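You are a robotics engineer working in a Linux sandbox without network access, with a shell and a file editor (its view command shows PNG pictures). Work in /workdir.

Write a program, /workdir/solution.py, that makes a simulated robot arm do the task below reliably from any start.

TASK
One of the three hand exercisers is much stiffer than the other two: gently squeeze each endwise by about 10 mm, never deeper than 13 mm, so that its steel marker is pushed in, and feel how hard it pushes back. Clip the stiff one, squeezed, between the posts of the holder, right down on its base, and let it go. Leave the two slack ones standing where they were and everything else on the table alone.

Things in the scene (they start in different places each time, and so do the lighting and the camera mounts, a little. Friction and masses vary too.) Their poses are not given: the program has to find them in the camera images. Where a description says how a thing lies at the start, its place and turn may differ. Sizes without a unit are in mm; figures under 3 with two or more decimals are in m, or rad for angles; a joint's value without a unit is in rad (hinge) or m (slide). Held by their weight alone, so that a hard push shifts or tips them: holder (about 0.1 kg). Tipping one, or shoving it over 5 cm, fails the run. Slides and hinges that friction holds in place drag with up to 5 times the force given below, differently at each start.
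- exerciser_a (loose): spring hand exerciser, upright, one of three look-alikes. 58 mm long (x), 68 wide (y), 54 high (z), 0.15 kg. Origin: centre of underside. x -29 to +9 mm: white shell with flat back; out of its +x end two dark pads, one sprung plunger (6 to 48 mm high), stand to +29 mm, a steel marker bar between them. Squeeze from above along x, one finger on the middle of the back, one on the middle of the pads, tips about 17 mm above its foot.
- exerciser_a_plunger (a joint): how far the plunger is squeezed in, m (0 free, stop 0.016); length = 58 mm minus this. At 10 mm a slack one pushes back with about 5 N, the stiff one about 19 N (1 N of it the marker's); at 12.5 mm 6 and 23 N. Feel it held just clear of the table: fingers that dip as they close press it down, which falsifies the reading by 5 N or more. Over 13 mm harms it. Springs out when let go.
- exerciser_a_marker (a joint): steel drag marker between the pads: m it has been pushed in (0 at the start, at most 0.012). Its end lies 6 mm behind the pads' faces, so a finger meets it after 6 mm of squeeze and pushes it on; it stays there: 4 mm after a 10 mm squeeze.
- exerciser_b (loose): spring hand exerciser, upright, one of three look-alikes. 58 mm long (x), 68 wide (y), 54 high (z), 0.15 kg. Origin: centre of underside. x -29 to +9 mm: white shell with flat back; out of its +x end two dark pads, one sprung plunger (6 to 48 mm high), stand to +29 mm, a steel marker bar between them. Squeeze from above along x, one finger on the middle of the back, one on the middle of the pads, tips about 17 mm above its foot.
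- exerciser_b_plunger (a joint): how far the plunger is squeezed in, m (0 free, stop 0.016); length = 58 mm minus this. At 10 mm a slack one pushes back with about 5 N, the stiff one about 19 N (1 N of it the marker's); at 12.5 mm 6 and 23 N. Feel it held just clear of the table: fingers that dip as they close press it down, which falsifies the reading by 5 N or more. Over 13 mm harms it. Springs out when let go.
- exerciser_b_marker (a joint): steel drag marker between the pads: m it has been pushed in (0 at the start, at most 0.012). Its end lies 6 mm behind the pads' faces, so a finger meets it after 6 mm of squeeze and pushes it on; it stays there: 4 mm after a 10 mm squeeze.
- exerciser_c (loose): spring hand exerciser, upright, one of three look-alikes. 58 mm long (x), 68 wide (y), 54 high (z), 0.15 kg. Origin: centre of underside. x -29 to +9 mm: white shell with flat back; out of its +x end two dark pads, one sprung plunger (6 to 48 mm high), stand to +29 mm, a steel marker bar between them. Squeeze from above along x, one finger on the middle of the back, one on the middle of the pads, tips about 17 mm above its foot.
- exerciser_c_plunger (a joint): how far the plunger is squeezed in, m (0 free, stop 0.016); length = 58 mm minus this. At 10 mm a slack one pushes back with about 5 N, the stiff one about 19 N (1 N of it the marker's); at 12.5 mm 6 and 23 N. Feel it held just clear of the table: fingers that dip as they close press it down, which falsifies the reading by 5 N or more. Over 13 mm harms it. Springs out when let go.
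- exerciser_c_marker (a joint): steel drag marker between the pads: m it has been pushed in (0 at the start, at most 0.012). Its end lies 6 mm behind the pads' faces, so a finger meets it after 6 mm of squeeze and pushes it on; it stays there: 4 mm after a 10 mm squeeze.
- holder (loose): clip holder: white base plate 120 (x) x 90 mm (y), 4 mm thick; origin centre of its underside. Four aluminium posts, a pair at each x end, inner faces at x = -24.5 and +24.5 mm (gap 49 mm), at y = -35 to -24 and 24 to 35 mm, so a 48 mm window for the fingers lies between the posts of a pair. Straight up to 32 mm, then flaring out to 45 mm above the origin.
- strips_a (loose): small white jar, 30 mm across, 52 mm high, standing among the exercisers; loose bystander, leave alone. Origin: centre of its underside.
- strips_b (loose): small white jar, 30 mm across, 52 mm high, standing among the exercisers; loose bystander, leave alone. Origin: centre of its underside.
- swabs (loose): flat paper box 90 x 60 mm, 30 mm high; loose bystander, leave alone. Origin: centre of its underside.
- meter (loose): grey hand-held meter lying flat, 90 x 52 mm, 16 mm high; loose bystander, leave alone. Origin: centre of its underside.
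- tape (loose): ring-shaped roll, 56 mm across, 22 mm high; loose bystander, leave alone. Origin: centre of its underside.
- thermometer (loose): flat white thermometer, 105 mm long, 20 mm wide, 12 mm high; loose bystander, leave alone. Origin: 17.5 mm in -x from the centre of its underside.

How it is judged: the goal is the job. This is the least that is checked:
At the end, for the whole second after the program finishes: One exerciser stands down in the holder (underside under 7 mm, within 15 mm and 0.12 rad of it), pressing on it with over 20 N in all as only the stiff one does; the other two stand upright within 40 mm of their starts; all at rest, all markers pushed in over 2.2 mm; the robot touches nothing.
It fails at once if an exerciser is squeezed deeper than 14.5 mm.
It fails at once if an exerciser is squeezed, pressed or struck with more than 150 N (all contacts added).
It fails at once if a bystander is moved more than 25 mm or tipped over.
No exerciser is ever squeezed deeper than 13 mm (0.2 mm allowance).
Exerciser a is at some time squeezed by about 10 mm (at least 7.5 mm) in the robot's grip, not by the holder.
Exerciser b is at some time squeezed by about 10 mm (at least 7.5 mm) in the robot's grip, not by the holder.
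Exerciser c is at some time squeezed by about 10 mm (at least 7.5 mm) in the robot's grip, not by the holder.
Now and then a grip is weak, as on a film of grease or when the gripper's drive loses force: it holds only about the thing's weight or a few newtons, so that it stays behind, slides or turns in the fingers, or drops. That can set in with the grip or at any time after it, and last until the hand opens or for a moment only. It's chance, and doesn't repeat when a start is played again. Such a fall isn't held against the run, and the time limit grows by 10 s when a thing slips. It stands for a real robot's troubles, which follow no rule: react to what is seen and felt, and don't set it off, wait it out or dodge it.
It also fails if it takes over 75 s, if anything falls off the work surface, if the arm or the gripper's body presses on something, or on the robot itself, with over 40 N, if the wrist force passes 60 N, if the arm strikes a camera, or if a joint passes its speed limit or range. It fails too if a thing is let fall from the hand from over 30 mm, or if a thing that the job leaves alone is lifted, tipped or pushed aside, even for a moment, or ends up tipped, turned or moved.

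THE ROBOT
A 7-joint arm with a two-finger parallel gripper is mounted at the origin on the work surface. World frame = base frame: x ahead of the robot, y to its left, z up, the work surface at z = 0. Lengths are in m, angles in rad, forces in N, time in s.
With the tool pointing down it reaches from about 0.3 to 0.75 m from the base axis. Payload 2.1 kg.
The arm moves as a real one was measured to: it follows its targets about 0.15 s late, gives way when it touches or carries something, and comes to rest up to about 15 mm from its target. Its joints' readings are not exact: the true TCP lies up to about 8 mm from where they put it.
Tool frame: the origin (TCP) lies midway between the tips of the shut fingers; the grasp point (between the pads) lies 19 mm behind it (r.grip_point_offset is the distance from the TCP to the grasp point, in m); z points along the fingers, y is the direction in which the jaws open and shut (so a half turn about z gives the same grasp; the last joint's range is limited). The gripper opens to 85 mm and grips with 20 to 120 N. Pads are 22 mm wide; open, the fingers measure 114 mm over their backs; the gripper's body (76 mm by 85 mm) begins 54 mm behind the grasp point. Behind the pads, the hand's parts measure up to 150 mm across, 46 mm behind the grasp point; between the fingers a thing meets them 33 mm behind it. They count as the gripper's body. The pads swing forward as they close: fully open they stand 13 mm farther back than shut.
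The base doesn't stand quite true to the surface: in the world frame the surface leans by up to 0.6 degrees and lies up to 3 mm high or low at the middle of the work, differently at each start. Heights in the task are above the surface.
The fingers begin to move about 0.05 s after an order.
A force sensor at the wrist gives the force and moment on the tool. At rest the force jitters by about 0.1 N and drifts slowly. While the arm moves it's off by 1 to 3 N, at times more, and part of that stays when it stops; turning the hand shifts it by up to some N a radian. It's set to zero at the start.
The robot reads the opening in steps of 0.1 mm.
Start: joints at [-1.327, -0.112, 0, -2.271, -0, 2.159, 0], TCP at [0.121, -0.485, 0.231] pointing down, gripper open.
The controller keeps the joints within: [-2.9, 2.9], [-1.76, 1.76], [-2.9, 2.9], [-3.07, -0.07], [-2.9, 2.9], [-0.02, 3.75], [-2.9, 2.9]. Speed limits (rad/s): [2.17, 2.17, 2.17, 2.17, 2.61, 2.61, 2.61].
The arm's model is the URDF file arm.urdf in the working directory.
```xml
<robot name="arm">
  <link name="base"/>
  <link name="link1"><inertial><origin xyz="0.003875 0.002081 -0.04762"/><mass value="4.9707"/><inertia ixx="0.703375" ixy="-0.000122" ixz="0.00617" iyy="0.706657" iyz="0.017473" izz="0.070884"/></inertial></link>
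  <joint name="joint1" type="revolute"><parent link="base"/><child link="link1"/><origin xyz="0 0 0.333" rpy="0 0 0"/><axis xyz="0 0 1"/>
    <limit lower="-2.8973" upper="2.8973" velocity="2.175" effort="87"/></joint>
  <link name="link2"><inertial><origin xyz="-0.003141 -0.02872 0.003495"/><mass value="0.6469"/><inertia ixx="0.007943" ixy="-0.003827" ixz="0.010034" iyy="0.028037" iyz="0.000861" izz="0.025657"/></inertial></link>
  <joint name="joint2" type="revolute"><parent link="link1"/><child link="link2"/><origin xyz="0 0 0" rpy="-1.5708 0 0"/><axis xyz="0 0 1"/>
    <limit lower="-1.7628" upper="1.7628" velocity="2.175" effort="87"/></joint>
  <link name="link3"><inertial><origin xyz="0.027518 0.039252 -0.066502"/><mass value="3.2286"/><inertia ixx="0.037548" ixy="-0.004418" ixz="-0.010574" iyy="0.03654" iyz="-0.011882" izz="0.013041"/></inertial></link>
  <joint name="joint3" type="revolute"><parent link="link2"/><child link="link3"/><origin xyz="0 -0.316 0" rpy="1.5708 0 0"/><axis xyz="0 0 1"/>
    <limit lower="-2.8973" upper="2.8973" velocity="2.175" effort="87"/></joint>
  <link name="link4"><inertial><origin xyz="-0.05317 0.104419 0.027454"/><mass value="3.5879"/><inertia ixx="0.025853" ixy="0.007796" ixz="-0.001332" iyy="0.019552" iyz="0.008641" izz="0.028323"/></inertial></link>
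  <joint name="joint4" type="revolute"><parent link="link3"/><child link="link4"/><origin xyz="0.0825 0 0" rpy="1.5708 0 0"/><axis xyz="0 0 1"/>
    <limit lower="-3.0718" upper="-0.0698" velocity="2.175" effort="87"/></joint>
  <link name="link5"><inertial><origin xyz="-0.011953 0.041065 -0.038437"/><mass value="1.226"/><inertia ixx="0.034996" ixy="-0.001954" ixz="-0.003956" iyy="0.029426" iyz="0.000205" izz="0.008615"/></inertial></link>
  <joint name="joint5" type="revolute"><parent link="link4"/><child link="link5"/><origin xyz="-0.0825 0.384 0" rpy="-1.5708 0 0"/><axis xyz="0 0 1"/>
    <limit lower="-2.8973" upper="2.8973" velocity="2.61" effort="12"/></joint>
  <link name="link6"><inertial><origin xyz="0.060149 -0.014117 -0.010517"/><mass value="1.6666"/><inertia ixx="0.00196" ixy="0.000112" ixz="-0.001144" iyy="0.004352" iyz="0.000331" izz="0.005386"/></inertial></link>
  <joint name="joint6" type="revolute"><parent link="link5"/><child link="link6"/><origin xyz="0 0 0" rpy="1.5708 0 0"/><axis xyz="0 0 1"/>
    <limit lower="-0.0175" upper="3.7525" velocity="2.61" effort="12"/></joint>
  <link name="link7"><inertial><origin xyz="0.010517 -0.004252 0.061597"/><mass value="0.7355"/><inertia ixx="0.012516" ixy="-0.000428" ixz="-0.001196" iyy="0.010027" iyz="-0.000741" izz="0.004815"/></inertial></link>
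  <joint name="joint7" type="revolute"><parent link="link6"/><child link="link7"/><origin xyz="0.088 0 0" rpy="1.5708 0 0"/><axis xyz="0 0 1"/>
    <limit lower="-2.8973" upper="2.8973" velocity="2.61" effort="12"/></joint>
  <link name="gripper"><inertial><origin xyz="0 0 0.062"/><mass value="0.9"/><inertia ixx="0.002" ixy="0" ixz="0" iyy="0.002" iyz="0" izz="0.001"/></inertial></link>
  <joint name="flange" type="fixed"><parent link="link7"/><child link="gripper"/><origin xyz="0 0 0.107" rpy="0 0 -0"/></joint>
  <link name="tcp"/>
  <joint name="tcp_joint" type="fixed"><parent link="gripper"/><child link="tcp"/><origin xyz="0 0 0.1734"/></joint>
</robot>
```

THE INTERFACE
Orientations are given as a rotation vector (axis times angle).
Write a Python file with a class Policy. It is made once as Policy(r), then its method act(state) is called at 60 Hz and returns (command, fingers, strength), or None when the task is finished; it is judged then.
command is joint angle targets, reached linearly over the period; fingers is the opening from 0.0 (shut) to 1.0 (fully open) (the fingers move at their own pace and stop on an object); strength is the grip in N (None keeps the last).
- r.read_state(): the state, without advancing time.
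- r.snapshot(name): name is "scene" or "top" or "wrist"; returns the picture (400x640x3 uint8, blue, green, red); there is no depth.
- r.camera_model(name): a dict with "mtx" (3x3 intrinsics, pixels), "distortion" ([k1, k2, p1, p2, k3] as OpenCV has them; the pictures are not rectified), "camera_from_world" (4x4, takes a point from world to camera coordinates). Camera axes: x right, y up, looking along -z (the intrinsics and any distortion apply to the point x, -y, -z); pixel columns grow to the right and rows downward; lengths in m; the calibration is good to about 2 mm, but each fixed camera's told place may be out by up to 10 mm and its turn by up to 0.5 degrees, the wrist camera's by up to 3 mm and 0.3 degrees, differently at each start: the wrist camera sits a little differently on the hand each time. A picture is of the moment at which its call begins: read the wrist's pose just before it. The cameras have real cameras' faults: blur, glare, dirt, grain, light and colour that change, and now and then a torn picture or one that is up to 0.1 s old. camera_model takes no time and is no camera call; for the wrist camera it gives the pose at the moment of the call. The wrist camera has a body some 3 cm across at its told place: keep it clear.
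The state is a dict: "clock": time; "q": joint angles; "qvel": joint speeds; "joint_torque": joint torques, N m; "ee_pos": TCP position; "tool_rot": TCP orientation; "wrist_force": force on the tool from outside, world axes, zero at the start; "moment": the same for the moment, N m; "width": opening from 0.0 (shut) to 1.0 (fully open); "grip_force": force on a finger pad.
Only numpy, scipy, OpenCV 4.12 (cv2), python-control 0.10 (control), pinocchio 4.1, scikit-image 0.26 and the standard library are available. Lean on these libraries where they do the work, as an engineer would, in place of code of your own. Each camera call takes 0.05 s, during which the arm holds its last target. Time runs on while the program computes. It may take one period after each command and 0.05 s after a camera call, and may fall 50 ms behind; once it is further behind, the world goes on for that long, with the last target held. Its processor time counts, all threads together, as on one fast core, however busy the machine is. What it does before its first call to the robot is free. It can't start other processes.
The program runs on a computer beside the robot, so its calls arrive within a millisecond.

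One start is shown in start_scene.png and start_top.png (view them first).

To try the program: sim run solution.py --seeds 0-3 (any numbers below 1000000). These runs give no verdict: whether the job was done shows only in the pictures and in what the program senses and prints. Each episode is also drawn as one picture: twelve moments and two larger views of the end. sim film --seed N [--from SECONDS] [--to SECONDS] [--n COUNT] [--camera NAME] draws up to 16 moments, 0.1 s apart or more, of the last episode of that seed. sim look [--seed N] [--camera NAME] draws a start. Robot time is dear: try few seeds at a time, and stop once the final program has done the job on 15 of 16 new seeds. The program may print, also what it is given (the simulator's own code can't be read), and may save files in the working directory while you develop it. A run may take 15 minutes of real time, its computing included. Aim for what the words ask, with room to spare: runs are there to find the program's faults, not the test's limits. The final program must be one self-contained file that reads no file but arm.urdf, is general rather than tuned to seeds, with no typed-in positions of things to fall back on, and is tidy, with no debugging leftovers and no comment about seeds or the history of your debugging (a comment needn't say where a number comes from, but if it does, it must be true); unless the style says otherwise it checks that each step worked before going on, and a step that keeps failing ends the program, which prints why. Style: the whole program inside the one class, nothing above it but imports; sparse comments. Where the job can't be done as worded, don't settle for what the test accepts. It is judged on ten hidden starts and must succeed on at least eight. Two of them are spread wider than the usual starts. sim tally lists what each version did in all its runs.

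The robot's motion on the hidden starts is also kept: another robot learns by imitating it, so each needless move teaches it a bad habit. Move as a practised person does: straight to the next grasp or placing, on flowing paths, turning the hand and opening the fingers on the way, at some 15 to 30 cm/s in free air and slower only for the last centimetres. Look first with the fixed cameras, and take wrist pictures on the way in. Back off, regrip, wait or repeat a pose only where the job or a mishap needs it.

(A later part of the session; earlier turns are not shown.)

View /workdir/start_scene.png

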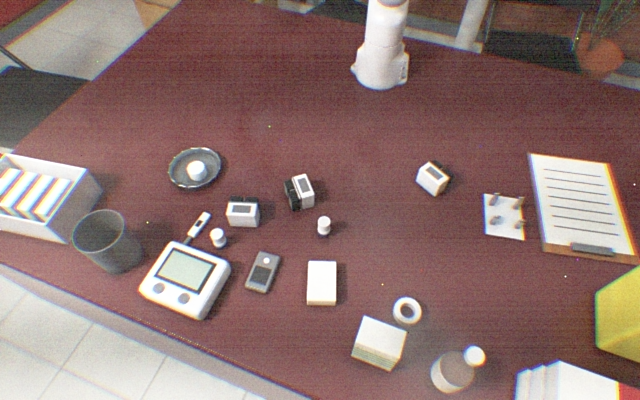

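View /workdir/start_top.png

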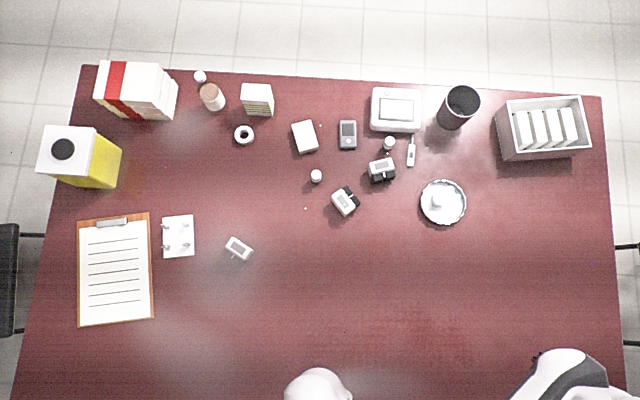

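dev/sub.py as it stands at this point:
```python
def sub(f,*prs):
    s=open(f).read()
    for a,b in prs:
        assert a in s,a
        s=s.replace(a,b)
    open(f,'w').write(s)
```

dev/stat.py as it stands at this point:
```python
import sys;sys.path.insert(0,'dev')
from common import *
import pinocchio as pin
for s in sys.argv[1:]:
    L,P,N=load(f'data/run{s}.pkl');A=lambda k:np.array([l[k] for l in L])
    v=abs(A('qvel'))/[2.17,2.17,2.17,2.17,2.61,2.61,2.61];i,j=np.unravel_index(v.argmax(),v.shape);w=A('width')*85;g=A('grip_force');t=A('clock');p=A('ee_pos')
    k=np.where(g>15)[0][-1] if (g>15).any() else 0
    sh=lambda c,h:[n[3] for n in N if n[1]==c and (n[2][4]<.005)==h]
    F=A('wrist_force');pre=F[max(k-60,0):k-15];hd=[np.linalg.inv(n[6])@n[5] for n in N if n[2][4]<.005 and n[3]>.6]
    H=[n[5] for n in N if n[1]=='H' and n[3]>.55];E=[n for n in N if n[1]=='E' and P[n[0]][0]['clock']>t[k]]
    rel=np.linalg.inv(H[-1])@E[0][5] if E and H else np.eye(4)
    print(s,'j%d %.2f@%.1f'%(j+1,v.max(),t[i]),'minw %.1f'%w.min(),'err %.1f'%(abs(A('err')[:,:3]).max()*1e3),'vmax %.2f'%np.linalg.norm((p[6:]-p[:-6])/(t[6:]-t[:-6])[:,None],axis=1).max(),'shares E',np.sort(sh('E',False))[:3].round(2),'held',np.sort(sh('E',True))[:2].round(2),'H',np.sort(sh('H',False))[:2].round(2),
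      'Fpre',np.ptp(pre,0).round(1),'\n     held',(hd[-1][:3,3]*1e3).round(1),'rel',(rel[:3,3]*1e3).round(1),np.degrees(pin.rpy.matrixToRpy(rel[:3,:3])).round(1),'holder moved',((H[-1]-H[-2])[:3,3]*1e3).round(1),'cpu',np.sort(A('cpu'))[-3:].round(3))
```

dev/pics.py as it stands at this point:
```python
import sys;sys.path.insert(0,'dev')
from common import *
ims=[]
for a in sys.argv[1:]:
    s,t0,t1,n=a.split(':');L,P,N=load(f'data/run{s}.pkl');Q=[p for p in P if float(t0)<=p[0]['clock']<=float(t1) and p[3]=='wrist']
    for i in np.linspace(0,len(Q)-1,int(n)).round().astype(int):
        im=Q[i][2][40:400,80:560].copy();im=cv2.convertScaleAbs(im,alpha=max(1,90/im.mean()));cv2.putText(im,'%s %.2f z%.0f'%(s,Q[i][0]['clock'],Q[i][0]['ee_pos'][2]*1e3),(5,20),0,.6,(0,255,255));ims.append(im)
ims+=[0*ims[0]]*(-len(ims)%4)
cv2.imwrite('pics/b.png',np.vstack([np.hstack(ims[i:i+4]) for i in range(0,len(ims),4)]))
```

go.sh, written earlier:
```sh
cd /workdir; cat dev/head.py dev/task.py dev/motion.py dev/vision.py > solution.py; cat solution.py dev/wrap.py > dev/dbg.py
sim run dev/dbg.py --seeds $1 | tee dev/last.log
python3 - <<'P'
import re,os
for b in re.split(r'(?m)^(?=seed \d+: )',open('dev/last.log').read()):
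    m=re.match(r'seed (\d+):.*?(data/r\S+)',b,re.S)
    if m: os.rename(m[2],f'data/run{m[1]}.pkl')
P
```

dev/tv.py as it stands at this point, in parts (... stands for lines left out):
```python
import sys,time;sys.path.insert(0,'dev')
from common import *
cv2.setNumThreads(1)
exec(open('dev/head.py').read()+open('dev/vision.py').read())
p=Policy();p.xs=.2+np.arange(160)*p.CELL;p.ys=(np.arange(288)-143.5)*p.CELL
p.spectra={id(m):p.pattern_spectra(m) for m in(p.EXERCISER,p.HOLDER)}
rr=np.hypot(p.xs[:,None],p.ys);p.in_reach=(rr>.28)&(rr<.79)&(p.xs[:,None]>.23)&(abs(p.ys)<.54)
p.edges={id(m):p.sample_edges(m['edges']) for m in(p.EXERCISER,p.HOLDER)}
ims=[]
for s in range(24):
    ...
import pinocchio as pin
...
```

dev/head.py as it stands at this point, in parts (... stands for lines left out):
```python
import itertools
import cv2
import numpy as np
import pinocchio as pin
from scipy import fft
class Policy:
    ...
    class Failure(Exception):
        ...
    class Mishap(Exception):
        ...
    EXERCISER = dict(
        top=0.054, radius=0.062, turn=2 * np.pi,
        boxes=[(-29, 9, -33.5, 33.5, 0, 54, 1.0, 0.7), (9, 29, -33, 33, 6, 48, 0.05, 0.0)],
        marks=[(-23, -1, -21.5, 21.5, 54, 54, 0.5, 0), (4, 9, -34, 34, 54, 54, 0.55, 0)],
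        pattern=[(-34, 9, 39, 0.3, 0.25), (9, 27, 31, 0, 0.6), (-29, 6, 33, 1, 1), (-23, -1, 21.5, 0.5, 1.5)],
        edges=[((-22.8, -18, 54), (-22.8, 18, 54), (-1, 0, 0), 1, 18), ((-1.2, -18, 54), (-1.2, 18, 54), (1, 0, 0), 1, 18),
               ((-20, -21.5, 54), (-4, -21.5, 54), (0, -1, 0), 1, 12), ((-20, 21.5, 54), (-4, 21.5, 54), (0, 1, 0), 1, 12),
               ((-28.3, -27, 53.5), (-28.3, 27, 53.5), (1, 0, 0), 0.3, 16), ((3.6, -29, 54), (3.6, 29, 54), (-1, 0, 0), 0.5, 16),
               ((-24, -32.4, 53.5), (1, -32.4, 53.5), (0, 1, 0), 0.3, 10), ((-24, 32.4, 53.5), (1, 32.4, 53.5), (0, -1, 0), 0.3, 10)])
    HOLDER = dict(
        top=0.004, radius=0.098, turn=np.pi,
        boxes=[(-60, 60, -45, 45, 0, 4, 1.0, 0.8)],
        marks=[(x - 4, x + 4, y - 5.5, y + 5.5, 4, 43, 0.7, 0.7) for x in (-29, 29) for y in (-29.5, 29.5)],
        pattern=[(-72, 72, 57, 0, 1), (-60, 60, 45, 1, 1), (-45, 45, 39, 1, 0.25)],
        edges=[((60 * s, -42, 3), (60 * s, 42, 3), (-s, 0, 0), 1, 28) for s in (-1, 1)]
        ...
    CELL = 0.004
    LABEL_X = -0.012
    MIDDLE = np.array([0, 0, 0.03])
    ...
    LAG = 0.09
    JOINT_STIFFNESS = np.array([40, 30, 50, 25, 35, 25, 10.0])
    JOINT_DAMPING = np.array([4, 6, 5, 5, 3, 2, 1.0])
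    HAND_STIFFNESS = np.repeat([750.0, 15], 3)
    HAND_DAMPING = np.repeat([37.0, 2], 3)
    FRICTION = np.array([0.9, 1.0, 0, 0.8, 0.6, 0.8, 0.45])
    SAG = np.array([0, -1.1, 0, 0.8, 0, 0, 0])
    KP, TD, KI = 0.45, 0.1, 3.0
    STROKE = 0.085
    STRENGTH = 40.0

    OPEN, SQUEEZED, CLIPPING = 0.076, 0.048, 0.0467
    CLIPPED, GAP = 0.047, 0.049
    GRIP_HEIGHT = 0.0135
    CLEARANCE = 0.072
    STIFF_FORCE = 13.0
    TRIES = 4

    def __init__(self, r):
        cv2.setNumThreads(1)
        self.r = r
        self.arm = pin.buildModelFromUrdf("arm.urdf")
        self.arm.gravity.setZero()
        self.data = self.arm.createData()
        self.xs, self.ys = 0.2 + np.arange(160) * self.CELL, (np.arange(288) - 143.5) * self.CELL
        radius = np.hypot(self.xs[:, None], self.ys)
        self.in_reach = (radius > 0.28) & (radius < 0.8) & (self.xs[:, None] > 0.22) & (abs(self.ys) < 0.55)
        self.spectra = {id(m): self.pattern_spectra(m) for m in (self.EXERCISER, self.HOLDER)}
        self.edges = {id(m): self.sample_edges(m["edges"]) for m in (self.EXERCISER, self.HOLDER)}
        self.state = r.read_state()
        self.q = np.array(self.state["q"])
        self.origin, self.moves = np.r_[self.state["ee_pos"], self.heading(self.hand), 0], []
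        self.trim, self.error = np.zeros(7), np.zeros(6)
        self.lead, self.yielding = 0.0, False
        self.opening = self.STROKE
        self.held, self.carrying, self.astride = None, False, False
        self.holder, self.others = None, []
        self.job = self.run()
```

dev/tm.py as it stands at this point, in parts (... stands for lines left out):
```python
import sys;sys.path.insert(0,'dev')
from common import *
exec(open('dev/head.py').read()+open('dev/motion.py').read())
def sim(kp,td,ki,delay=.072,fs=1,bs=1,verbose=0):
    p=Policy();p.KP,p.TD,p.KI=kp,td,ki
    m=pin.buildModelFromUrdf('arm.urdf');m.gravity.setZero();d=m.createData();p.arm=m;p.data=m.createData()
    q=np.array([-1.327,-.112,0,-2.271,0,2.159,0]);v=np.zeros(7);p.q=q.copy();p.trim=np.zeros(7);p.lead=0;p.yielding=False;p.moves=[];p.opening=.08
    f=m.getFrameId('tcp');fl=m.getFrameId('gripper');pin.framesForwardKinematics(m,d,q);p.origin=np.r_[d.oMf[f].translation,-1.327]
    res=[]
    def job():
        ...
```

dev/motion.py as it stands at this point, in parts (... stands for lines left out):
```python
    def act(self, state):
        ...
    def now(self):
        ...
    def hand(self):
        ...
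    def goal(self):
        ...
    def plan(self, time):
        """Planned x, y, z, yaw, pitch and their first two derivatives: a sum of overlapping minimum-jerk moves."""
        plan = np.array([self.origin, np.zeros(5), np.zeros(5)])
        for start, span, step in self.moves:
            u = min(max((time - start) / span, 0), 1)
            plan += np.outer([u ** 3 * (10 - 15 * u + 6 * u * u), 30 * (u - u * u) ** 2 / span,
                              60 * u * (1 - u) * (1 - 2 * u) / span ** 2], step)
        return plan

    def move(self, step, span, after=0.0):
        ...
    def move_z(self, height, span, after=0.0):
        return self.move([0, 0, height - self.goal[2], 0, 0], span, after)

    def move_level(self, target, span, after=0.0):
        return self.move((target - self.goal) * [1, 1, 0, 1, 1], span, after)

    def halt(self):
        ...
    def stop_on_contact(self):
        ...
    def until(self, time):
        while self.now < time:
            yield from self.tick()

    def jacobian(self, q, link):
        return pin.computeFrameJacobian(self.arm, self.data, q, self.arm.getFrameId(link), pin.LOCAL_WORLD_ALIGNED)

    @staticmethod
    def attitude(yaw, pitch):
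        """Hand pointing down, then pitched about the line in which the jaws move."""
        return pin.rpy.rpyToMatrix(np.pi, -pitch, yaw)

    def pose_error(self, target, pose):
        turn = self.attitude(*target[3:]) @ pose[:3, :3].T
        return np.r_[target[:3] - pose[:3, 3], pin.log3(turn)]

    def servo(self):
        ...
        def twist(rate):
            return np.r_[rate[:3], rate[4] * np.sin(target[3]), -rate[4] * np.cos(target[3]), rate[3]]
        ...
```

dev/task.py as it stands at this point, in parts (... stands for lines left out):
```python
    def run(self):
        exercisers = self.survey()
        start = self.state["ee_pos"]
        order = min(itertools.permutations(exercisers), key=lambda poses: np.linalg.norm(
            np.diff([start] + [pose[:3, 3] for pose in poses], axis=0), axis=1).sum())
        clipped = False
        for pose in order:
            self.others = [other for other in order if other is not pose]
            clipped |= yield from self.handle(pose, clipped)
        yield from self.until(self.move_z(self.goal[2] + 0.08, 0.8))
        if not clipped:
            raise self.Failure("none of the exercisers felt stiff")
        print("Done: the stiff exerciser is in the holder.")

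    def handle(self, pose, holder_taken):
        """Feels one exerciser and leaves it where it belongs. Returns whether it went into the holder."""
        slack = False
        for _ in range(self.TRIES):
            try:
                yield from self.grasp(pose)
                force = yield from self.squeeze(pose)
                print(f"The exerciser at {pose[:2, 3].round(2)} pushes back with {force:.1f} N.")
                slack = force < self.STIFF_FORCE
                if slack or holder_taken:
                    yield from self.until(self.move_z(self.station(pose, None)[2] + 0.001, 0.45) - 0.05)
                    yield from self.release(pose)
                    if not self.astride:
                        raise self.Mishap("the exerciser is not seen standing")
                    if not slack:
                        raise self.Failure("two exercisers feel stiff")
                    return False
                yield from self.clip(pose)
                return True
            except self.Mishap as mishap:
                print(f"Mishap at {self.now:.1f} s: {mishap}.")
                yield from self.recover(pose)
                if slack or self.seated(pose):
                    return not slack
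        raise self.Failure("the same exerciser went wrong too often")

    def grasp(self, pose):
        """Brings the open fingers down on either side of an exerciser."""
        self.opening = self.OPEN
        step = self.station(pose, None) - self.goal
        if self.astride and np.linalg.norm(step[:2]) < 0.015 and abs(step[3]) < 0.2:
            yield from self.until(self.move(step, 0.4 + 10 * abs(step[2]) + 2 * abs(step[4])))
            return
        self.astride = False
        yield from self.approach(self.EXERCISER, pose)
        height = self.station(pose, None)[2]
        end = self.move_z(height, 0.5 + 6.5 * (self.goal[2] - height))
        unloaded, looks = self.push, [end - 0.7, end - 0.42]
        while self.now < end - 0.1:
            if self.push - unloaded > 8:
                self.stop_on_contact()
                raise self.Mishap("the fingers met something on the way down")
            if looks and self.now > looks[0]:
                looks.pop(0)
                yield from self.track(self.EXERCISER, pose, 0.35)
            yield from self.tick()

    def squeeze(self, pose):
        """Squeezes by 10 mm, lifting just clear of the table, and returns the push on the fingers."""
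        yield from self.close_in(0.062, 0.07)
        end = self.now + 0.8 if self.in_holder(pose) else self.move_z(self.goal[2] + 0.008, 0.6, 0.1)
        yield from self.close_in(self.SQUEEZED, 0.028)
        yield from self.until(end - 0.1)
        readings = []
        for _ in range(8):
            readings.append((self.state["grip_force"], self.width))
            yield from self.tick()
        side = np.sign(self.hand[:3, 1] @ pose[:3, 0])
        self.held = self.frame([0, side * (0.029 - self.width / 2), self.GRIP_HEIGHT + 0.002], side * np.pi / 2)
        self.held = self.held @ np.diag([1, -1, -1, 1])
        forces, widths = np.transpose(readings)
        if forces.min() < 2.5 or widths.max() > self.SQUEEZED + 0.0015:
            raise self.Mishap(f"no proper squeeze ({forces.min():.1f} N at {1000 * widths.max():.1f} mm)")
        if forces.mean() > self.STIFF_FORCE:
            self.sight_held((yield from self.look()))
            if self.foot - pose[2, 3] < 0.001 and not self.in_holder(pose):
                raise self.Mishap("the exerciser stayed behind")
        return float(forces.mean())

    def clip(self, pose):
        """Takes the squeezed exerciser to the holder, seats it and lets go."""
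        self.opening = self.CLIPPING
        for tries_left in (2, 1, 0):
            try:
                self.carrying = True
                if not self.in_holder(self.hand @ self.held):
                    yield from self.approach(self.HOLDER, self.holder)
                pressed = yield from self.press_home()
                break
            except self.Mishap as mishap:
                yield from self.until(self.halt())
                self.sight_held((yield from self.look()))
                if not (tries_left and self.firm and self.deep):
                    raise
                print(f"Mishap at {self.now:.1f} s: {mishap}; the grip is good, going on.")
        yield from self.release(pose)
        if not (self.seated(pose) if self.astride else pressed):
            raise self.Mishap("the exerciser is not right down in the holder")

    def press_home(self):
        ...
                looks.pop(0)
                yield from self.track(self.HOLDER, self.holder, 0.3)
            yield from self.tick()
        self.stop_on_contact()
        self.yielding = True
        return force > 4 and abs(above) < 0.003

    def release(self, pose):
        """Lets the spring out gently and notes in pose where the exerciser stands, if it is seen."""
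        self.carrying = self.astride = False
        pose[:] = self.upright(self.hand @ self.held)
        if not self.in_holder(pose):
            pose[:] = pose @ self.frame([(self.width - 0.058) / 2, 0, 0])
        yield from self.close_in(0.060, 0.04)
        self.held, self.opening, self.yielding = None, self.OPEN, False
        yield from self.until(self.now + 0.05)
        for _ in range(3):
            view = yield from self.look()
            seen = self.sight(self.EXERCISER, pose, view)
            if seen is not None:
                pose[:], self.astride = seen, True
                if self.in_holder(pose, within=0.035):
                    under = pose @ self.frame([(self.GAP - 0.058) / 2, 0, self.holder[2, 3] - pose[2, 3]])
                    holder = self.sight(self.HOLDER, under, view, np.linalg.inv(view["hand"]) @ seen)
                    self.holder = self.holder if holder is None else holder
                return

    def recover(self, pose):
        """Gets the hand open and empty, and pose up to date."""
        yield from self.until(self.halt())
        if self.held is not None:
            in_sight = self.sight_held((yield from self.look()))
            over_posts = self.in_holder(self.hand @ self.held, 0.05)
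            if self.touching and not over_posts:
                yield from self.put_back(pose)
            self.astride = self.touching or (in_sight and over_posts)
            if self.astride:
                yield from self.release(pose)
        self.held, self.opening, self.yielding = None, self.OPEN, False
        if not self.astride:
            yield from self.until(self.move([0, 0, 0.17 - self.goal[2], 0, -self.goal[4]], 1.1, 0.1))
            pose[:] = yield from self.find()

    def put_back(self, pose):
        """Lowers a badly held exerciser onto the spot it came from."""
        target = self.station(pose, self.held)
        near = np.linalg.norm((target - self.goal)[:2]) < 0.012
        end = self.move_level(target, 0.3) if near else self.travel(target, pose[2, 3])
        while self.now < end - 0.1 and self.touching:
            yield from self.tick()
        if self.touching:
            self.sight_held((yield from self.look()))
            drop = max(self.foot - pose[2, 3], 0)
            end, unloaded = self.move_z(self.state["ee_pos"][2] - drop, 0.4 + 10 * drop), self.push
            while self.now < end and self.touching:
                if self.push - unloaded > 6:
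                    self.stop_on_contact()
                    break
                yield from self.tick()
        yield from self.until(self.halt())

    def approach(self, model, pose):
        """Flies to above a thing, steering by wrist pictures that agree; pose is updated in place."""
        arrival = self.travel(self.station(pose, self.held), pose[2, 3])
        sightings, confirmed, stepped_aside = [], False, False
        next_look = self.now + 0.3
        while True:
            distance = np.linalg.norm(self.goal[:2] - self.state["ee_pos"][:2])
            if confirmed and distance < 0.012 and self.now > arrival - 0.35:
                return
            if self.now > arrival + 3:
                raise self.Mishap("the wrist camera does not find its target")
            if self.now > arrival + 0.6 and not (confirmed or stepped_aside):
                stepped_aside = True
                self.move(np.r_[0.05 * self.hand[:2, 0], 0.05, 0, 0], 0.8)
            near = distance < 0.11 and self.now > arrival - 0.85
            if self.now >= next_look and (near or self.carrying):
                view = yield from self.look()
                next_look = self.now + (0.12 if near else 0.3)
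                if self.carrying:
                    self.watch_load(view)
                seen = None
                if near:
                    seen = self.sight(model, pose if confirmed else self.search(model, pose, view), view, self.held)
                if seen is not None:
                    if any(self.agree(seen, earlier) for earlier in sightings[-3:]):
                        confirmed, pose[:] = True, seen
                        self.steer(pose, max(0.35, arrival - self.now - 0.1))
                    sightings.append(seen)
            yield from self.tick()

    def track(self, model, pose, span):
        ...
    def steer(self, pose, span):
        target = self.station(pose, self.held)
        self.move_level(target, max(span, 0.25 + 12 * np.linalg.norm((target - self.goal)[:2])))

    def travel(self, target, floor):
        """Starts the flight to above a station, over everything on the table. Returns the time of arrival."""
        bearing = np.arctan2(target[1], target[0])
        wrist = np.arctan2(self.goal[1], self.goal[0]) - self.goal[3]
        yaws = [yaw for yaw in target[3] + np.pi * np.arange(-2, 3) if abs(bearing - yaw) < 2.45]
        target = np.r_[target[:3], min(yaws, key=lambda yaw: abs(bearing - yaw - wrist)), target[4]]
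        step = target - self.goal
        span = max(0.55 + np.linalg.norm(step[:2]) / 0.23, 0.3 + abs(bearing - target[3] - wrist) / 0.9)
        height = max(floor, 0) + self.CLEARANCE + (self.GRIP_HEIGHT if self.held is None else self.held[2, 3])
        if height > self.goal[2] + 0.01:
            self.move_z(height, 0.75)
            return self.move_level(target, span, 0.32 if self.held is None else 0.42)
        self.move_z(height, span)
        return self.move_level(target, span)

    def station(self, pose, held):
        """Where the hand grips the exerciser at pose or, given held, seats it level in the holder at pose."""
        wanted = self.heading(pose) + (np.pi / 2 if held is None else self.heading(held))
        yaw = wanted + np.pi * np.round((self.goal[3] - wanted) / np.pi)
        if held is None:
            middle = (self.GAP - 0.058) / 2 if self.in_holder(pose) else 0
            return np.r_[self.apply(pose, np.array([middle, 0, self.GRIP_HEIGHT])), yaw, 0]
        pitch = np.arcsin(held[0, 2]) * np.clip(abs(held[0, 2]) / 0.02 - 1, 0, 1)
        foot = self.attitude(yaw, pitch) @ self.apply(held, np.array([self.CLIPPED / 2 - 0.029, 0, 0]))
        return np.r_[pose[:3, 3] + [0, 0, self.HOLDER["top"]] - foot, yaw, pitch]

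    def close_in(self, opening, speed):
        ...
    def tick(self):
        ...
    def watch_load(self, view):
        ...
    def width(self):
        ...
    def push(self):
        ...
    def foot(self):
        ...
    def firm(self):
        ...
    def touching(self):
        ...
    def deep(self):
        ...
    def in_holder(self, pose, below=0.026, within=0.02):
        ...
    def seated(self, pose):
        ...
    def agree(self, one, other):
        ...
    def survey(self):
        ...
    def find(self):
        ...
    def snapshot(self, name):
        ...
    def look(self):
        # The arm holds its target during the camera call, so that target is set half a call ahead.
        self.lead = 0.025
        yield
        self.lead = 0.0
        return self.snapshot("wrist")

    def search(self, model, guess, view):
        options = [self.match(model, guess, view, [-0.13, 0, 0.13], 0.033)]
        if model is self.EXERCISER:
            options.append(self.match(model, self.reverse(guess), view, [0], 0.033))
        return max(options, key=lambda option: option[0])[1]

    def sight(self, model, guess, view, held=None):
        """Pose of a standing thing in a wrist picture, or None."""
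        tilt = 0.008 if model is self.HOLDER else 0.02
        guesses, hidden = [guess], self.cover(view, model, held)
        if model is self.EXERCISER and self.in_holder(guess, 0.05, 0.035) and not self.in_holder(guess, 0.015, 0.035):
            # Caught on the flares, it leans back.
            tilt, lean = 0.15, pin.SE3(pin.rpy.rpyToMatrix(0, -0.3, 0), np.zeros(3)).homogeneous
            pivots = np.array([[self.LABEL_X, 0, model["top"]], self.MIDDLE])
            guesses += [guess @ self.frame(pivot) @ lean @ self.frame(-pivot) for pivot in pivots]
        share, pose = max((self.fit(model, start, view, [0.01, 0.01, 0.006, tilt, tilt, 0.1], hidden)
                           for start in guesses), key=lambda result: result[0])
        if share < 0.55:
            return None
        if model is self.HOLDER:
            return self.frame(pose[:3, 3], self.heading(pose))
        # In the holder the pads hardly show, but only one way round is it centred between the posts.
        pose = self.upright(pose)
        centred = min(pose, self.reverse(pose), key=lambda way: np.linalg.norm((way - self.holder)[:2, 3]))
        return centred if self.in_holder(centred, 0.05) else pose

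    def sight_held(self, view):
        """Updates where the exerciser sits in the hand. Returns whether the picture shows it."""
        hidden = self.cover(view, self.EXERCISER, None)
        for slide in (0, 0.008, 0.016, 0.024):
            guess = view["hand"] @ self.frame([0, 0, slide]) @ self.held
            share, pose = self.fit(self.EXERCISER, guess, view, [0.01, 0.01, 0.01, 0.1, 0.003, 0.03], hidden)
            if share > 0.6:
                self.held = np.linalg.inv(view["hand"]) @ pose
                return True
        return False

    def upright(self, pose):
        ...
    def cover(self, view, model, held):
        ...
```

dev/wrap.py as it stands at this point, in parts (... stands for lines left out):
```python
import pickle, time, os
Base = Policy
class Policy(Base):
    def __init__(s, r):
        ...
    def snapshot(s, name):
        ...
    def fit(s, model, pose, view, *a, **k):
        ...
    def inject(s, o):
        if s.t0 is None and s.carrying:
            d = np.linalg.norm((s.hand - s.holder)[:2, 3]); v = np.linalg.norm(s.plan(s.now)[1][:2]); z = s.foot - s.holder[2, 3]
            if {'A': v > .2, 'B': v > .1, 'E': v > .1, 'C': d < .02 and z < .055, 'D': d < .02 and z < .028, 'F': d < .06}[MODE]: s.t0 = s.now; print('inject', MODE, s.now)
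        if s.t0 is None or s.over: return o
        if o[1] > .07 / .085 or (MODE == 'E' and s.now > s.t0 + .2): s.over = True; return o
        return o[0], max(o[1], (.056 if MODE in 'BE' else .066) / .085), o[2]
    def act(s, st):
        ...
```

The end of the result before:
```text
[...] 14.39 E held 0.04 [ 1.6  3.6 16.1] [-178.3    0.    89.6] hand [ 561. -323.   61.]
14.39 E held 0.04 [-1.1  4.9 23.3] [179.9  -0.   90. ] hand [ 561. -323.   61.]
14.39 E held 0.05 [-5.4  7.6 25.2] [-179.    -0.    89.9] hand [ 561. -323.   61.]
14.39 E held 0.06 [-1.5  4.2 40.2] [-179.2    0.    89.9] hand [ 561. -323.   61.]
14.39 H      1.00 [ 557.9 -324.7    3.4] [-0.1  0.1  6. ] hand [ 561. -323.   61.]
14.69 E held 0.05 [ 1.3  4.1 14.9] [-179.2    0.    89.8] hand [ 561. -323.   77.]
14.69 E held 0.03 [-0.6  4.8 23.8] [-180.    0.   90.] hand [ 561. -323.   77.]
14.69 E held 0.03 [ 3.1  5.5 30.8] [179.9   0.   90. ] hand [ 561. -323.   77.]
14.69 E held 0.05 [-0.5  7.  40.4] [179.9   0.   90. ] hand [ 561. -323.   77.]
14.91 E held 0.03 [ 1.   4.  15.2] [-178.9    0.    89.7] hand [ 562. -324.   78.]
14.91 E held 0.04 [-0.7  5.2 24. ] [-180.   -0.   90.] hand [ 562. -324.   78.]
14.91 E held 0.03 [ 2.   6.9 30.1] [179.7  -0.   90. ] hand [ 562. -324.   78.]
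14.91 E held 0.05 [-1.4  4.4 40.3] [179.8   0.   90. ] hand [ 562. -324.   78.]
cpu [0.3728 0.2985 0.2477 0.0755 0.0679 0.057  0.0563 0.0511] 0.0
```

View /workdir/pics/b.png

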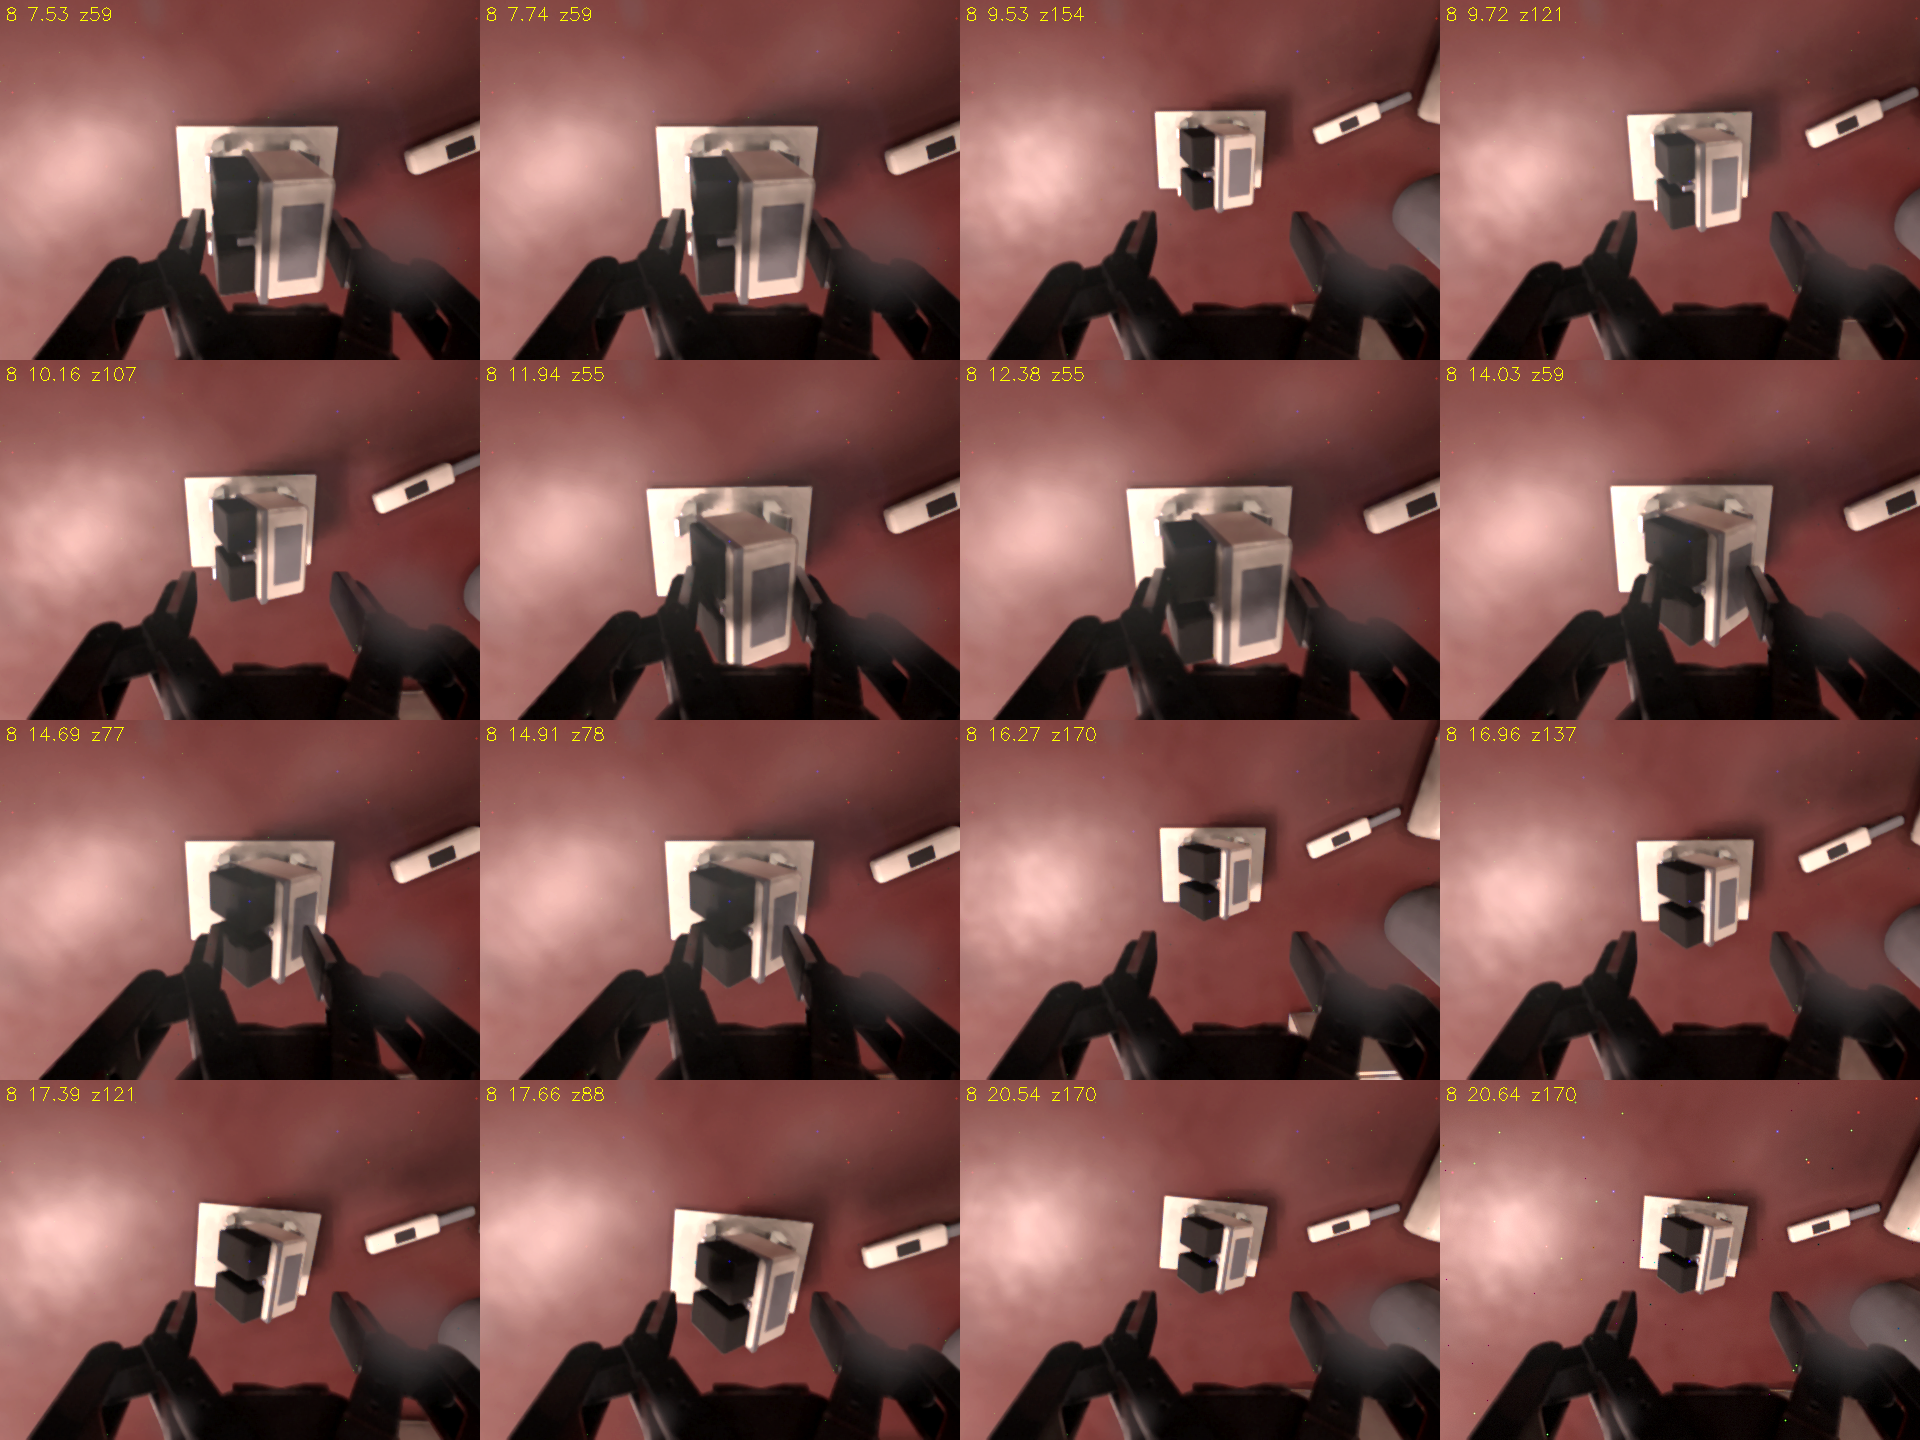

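```bash
cd /workdir; python3 - <<'E'
import sys;sys.path.insert(0,'dev')
from sub import sub
sub('dev/head.py',('self.heading(self.hand), 0], []','self.heading(self.hand), 0, 0], []'),('STRENGTH = 40.0','STRENGTH = 30.0'),('OPEN, SQUEEZED, CLIPPING = 0.076,','OPEN, LOOSE, SQUEEZED, CLIPPING = 0.076, 0.061,'))
sub('dev/motion.py',('yaw, pitch and','yaw, pitch, roll and'),('np.zeros(5), np.zeros(5)','np.zeros(6), np.zeros(6)'),('self.goal[2], 0, 0]','self.goal[2], 0, 0, 0]'),('[1, 1, 0, 1, 1], span','[1, 1, 0, 1, 1, 1], span'),
('''    def attitude(yaw, pitch):
        """Hand pointing down, then pitched about the line in which the jaws move."""
        return pin.rpy.rpyToMatrix(np.pi, -pitch, yaw)''','''    def attitude(yaw, pitch, roll):
        """Hand pointing down, then pitched about the line in which the jaws move and rolled across it."""
        return pin.rpy.rpyToMatrix(np.pi + roll, -pitch, yaw)'''),
('np.r_[rate[:3], rate[4] * np.sin(target[3]), -rate[4] * np.cos(target[3]), rate[3]]','np.r_[rate[:3], pin.rpy.rpyToMatrix(0, 0, target[3]) @ [rate[5], -rate[4], rate[3]]]'))
sub('dev/task.py',
('0.05, 0, 0], 0.8','0.05, 0, 0, 0], 0.8'),
('0, -self.goal[4]], 1.1','0, *-self.goal[4:]], 1.1'),
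('wrist)), target[4]]','wrist)), target[4:]]'),
('self.attitude(yaw, pitch) @','self.attitude(yaw, pitch, 0) @'),('- foot, yaw, pitch]','- foot, yaw, pitch, 0]'),
('''            return np.r_[self.apply(pose, np.array([middle, 0, self.GRIP_HEIGHT])), yaw, 0]''','''            roll = np.arcsin(self.attitude(yaw, 0, 0)[:, 1] @ pose[:3, 2])
            return np.r_[self.apply(pose, np.array([middle, 0, self.GRIP_HEIGHT])), yaw, 0, roll]'''),
('''        self.opening = self.OPEN
        step = self.station(pose, None) - self.goal
        if self.astride and np.linalg.norm(step[:2]) < 0.015 and abs(step[3]) < 0.2:
            yield from self.until(self.move(step, 0.4 + 10 * abs(step[2]) + 2 * abs(step[4])))
            return
        self.astride = False
''','''        step = self.station(pose, None) - self.goal
        if self.astride and np.linalg.norm(step[:2]) < 0.015 and abs(step[3]) < 0.2:
            yield from self.until(self.move(step, 0.4 + 10 * abs(step[2]) + 2 * np.linalg.norm(step[4:])))
            return
        self.astride, self.opening = False, self.OPEN
'''),
('''        height = self.station(pose, None)[2]
        end = self.move_z(height, 0.5 + 6.5 * (self.goal[2] - height))''','''        step = self.station(pose, None) - self.goal
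        end = self.move(step, 0.5 - 6.5 * step[2])'''),
('''        target = self.station(pose, self.held)
        self.move_level(target, max(span, 0.25 + 12 * np.linalg.norm((target - self.goal)[:2])))''','''        """Shifts the plan onto the line that leads along the thing's upright axis to its station."""
        target = self.station(pose, self.held)
        target[:2] += pose[:2, 2] / pose[2, 2] * (self.goal[2] - target[2])
        step = target - self.goal
        self.move_level(target, max(span, 0.25 + 12 * np.linalg.norm(step[:2]) + np.linalg.norm(step[3:])))'''),
('self.close_in(0.062, 0.07)','self.close_in(self.LOOSE + 0.001, 0.07)'),
('''        yield from self.close_in(0.060, 0.04)
        self.held, self.opening, self.yielding = None, self.OPEN, False
''','''        yield from self.close_in(self.LOOSE, 0.04)
        self.held, self.opening, self.yielding = None, opening, False
'''),('def release(self, pose):','def release(self, pose, opening=OPEN):'),
('''                yield from self.release(pose)
        self.held, self.opening, self.yielding = None, self.OPEN, False
        if not self.astride:
''','''                yield from self.release(pose, self.LOOSE)
        if not self.astride:
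            self.held, self.opening = None, self.OPEN
'''),
('''        pose = self.upright(pose)
        centred''','''        if abs(pose[2, 0]) > 0.1 and len(guesses) > 1:
            return pose
        pose = self.upright(pose)
        centred'''),
('''            guesses += [guess @ self.frame(pivot) @ lean @ self.frame(-pivot) for pivot in pivots]''','''            guesses += [self.upright(guess) @ self.frame(pivot) @ lean @ self.frame(-pivot) for pivot in pivots]'''),
('''pose if confirmed else self.search(model, pose, view), view, self.held)''','''pose if confirmed else self.search(model, pose, view), view, self.held)'''),
('''    def search(self, model, guess, view):
''','''    def search(self, model, guess, view):
        if guess[2, 2] < 0.995:
            return guess
'''),
('''            self.astride = self.touching or (in_sight and over_posts)''','''            self.astride = self.touching or over_posts'''),
('in_sight = self.sight_held(','self.sight_held('),
('''"""Updates where the exerciser sits in the hand. Returns whether the picture shows it."""''','''"""Updates where the exerciser sits in the hand, if the picture shows it."""'''),
('''                return True
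        return False
''','''                return
'''),
('''        yield from self.until(self.move_z(self.goal[2] + 0.08, 0.8))''','''        self.opening = self.OPEN
        yield from self.until(self.move_z(self.goal[2] + 0.08, 0.8))'''),
('''                if slack or self.seated(pose):''','''                if slack or self.seated(pose):
                    self.opening = self.OPEN'''),
)
sub('dev/task.py',('''        self.opening = self.OPEN
        yield from self.until(self.move_z(self.goal[2] + 0.08''','''        yield from self.until(self.move_z(self.goal[2] + 0.08'''))
sub('dev/wrap.py',("'C': d < .02 and z < .055,","'C': d < .02 and z < .055, 'G': d < .02 and z < .055,"),("MODE in 'BE'","MODE in 'BEG'"),("o[1] > .07 / .085","o[1] > .0605 / .085"),("(.056 if MODE in 'BEG' else .066)","(.056 if MODE in 'BEG' else .066 if MODE != 'C' else .076)"))
E
grep -n "return not slack" -B3 dev/task.py; bash dev/go.sh 8 C; bash dev/go.sh 13 G;  bash dev/go.sh 17 F; python3 dev/stat.py 8 13 17; python3 dev/pics.py 8:7.5:17:8 13:11:20:4 17:10:20:4
```

View /workdir/pics/b.png

```text
39-                yield from self.recover(pose)
40-                if slack or self.seated(pose):
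41-                    self.opening = self.OPEN
42:                    return not slack
seed 8: ran (22.99 s, 0.26 s of it while the program computed)
  peaks (forces smoothed over 0.04 s; joint_speed as a share of its limit): {'wrist_N': 6.36, 'joint_speed': 0.83}
  printed:
    The exerciser at [ 0.64 -0.2 ] pushes back with 20.1 N.
    inject C 7.2083
    Mishap at 7.6 s: the grip gave way.
    Mishap at 13.0 s: no proper squeeze (0.0 N at 48.1 mm).
    Mishap at 17.4 s: no proper squeeze (28.4 N at 54.0 mm).
    Mishap at 19.8 s: no proper squeeze (27.8 N at 54.2 mm).
    Stopped: the same exerciser went wrong too often
    data/r217638558_18608.pkl
seed 8 drawn, picture: /workdir/pics/film_57_8.png
1 run
seed 13: ran (23.86 s, 0.09 s of it while the program computed)
  peaks (forces smoothed over 0.04 s; joint_speed as a share of its limit): {'wrist_N': 3.53, 'joint_speed': 0.59}
  printed:
    The exerciser at [ 0.46 -0.21] pushes back with 7.1 N.
    The exerciser at [0.5 0.1] pushes back with 19.9 N.
    inject G 11.9583
    Mishap at 12.3 s: the grip gave way.
    The exerciser at [0.52 0.26] pushes back with 17.6 N.
    The exerciser at [0.66 0.18] pushes back with 7.9 N.
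    Done: the stiff exerciser is in the holder.
    data/r217711469_21347.pkl
seed 13 drawn, picture: /workdir/pics/film_58_13.png
1 run
seed 17: ran (25.74 s, 0.34 s of it while the program computed)
  peaks (forces smoothed over 0.04 s; joint_speed as a share of its limit): {'wrist_N': 18.96, 'joint_speed': 1.01}
  printed:
    The exerciser at [ 0.45 -0.12] pushes back with 6.5 N.
    The exerciser at [ 0.58 -0.14] pushes back with 18.9 N.
    inject F 11.0833
    Mishap at 11.5 s: the grip gave way.
    The exerciser at [ 0.5 -0.3] pushes back with 28.5 N.
    Mishap at 22.3 s: the exerciser is not right down in the holder.
    Stopped: the exerciser is not standing anywhere in sight
    data/r217808580_23928.pkl
seed 17 drawn, picture: /workdir/pics/film_59_17.png
1 run
8 j6 0.83@20.2 minw 47.2 err 11.4 vmax 0.37 shares E [0.03 0.04 0.05] held [0.02 0.02] H [0.97 0.97] Fpre [6.1 2.5 5. ] 
     held [ 1.7  4.7 15.7] rel [-35.    7.7  30.1] [  -3.7   -9.5 -177. ] holder moved [-0.1 -0.  -0.1] cpu [0.273 0.352 0.395]
13 j7 0.59@10.6 minw 47.2 err 3.3 vmax 0.35 shares E [0.36 0.58 0.72] held [0.13 0.14] H [0.25 0.99] Fpre [1.6 1.8 2. ] 
     held [ 0.5  1.8 18.5] rel [ 4.4 -2.2  4.8] [ 0.6 -0.2 -0.4] holder moved [ 1.7  1.2 -0.1] cpu [0.051 0.051 0.245]
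17 j5 1.01@13.7 minw 47.0 err 30.0 vmax 0.36 shares E [0.   0.   0.03] held [0.02 0.02] H [0.   0.01] Fpre [2.9 2.9 4.4] 
     held [ 0.1 -6.1 16.1] rel [352.6  55.5   0.6] [  0.1   0.1 -91. ] holder moved [ 2.   1.  -0.4] cpu [0.312 0.398 0.4  ]
```

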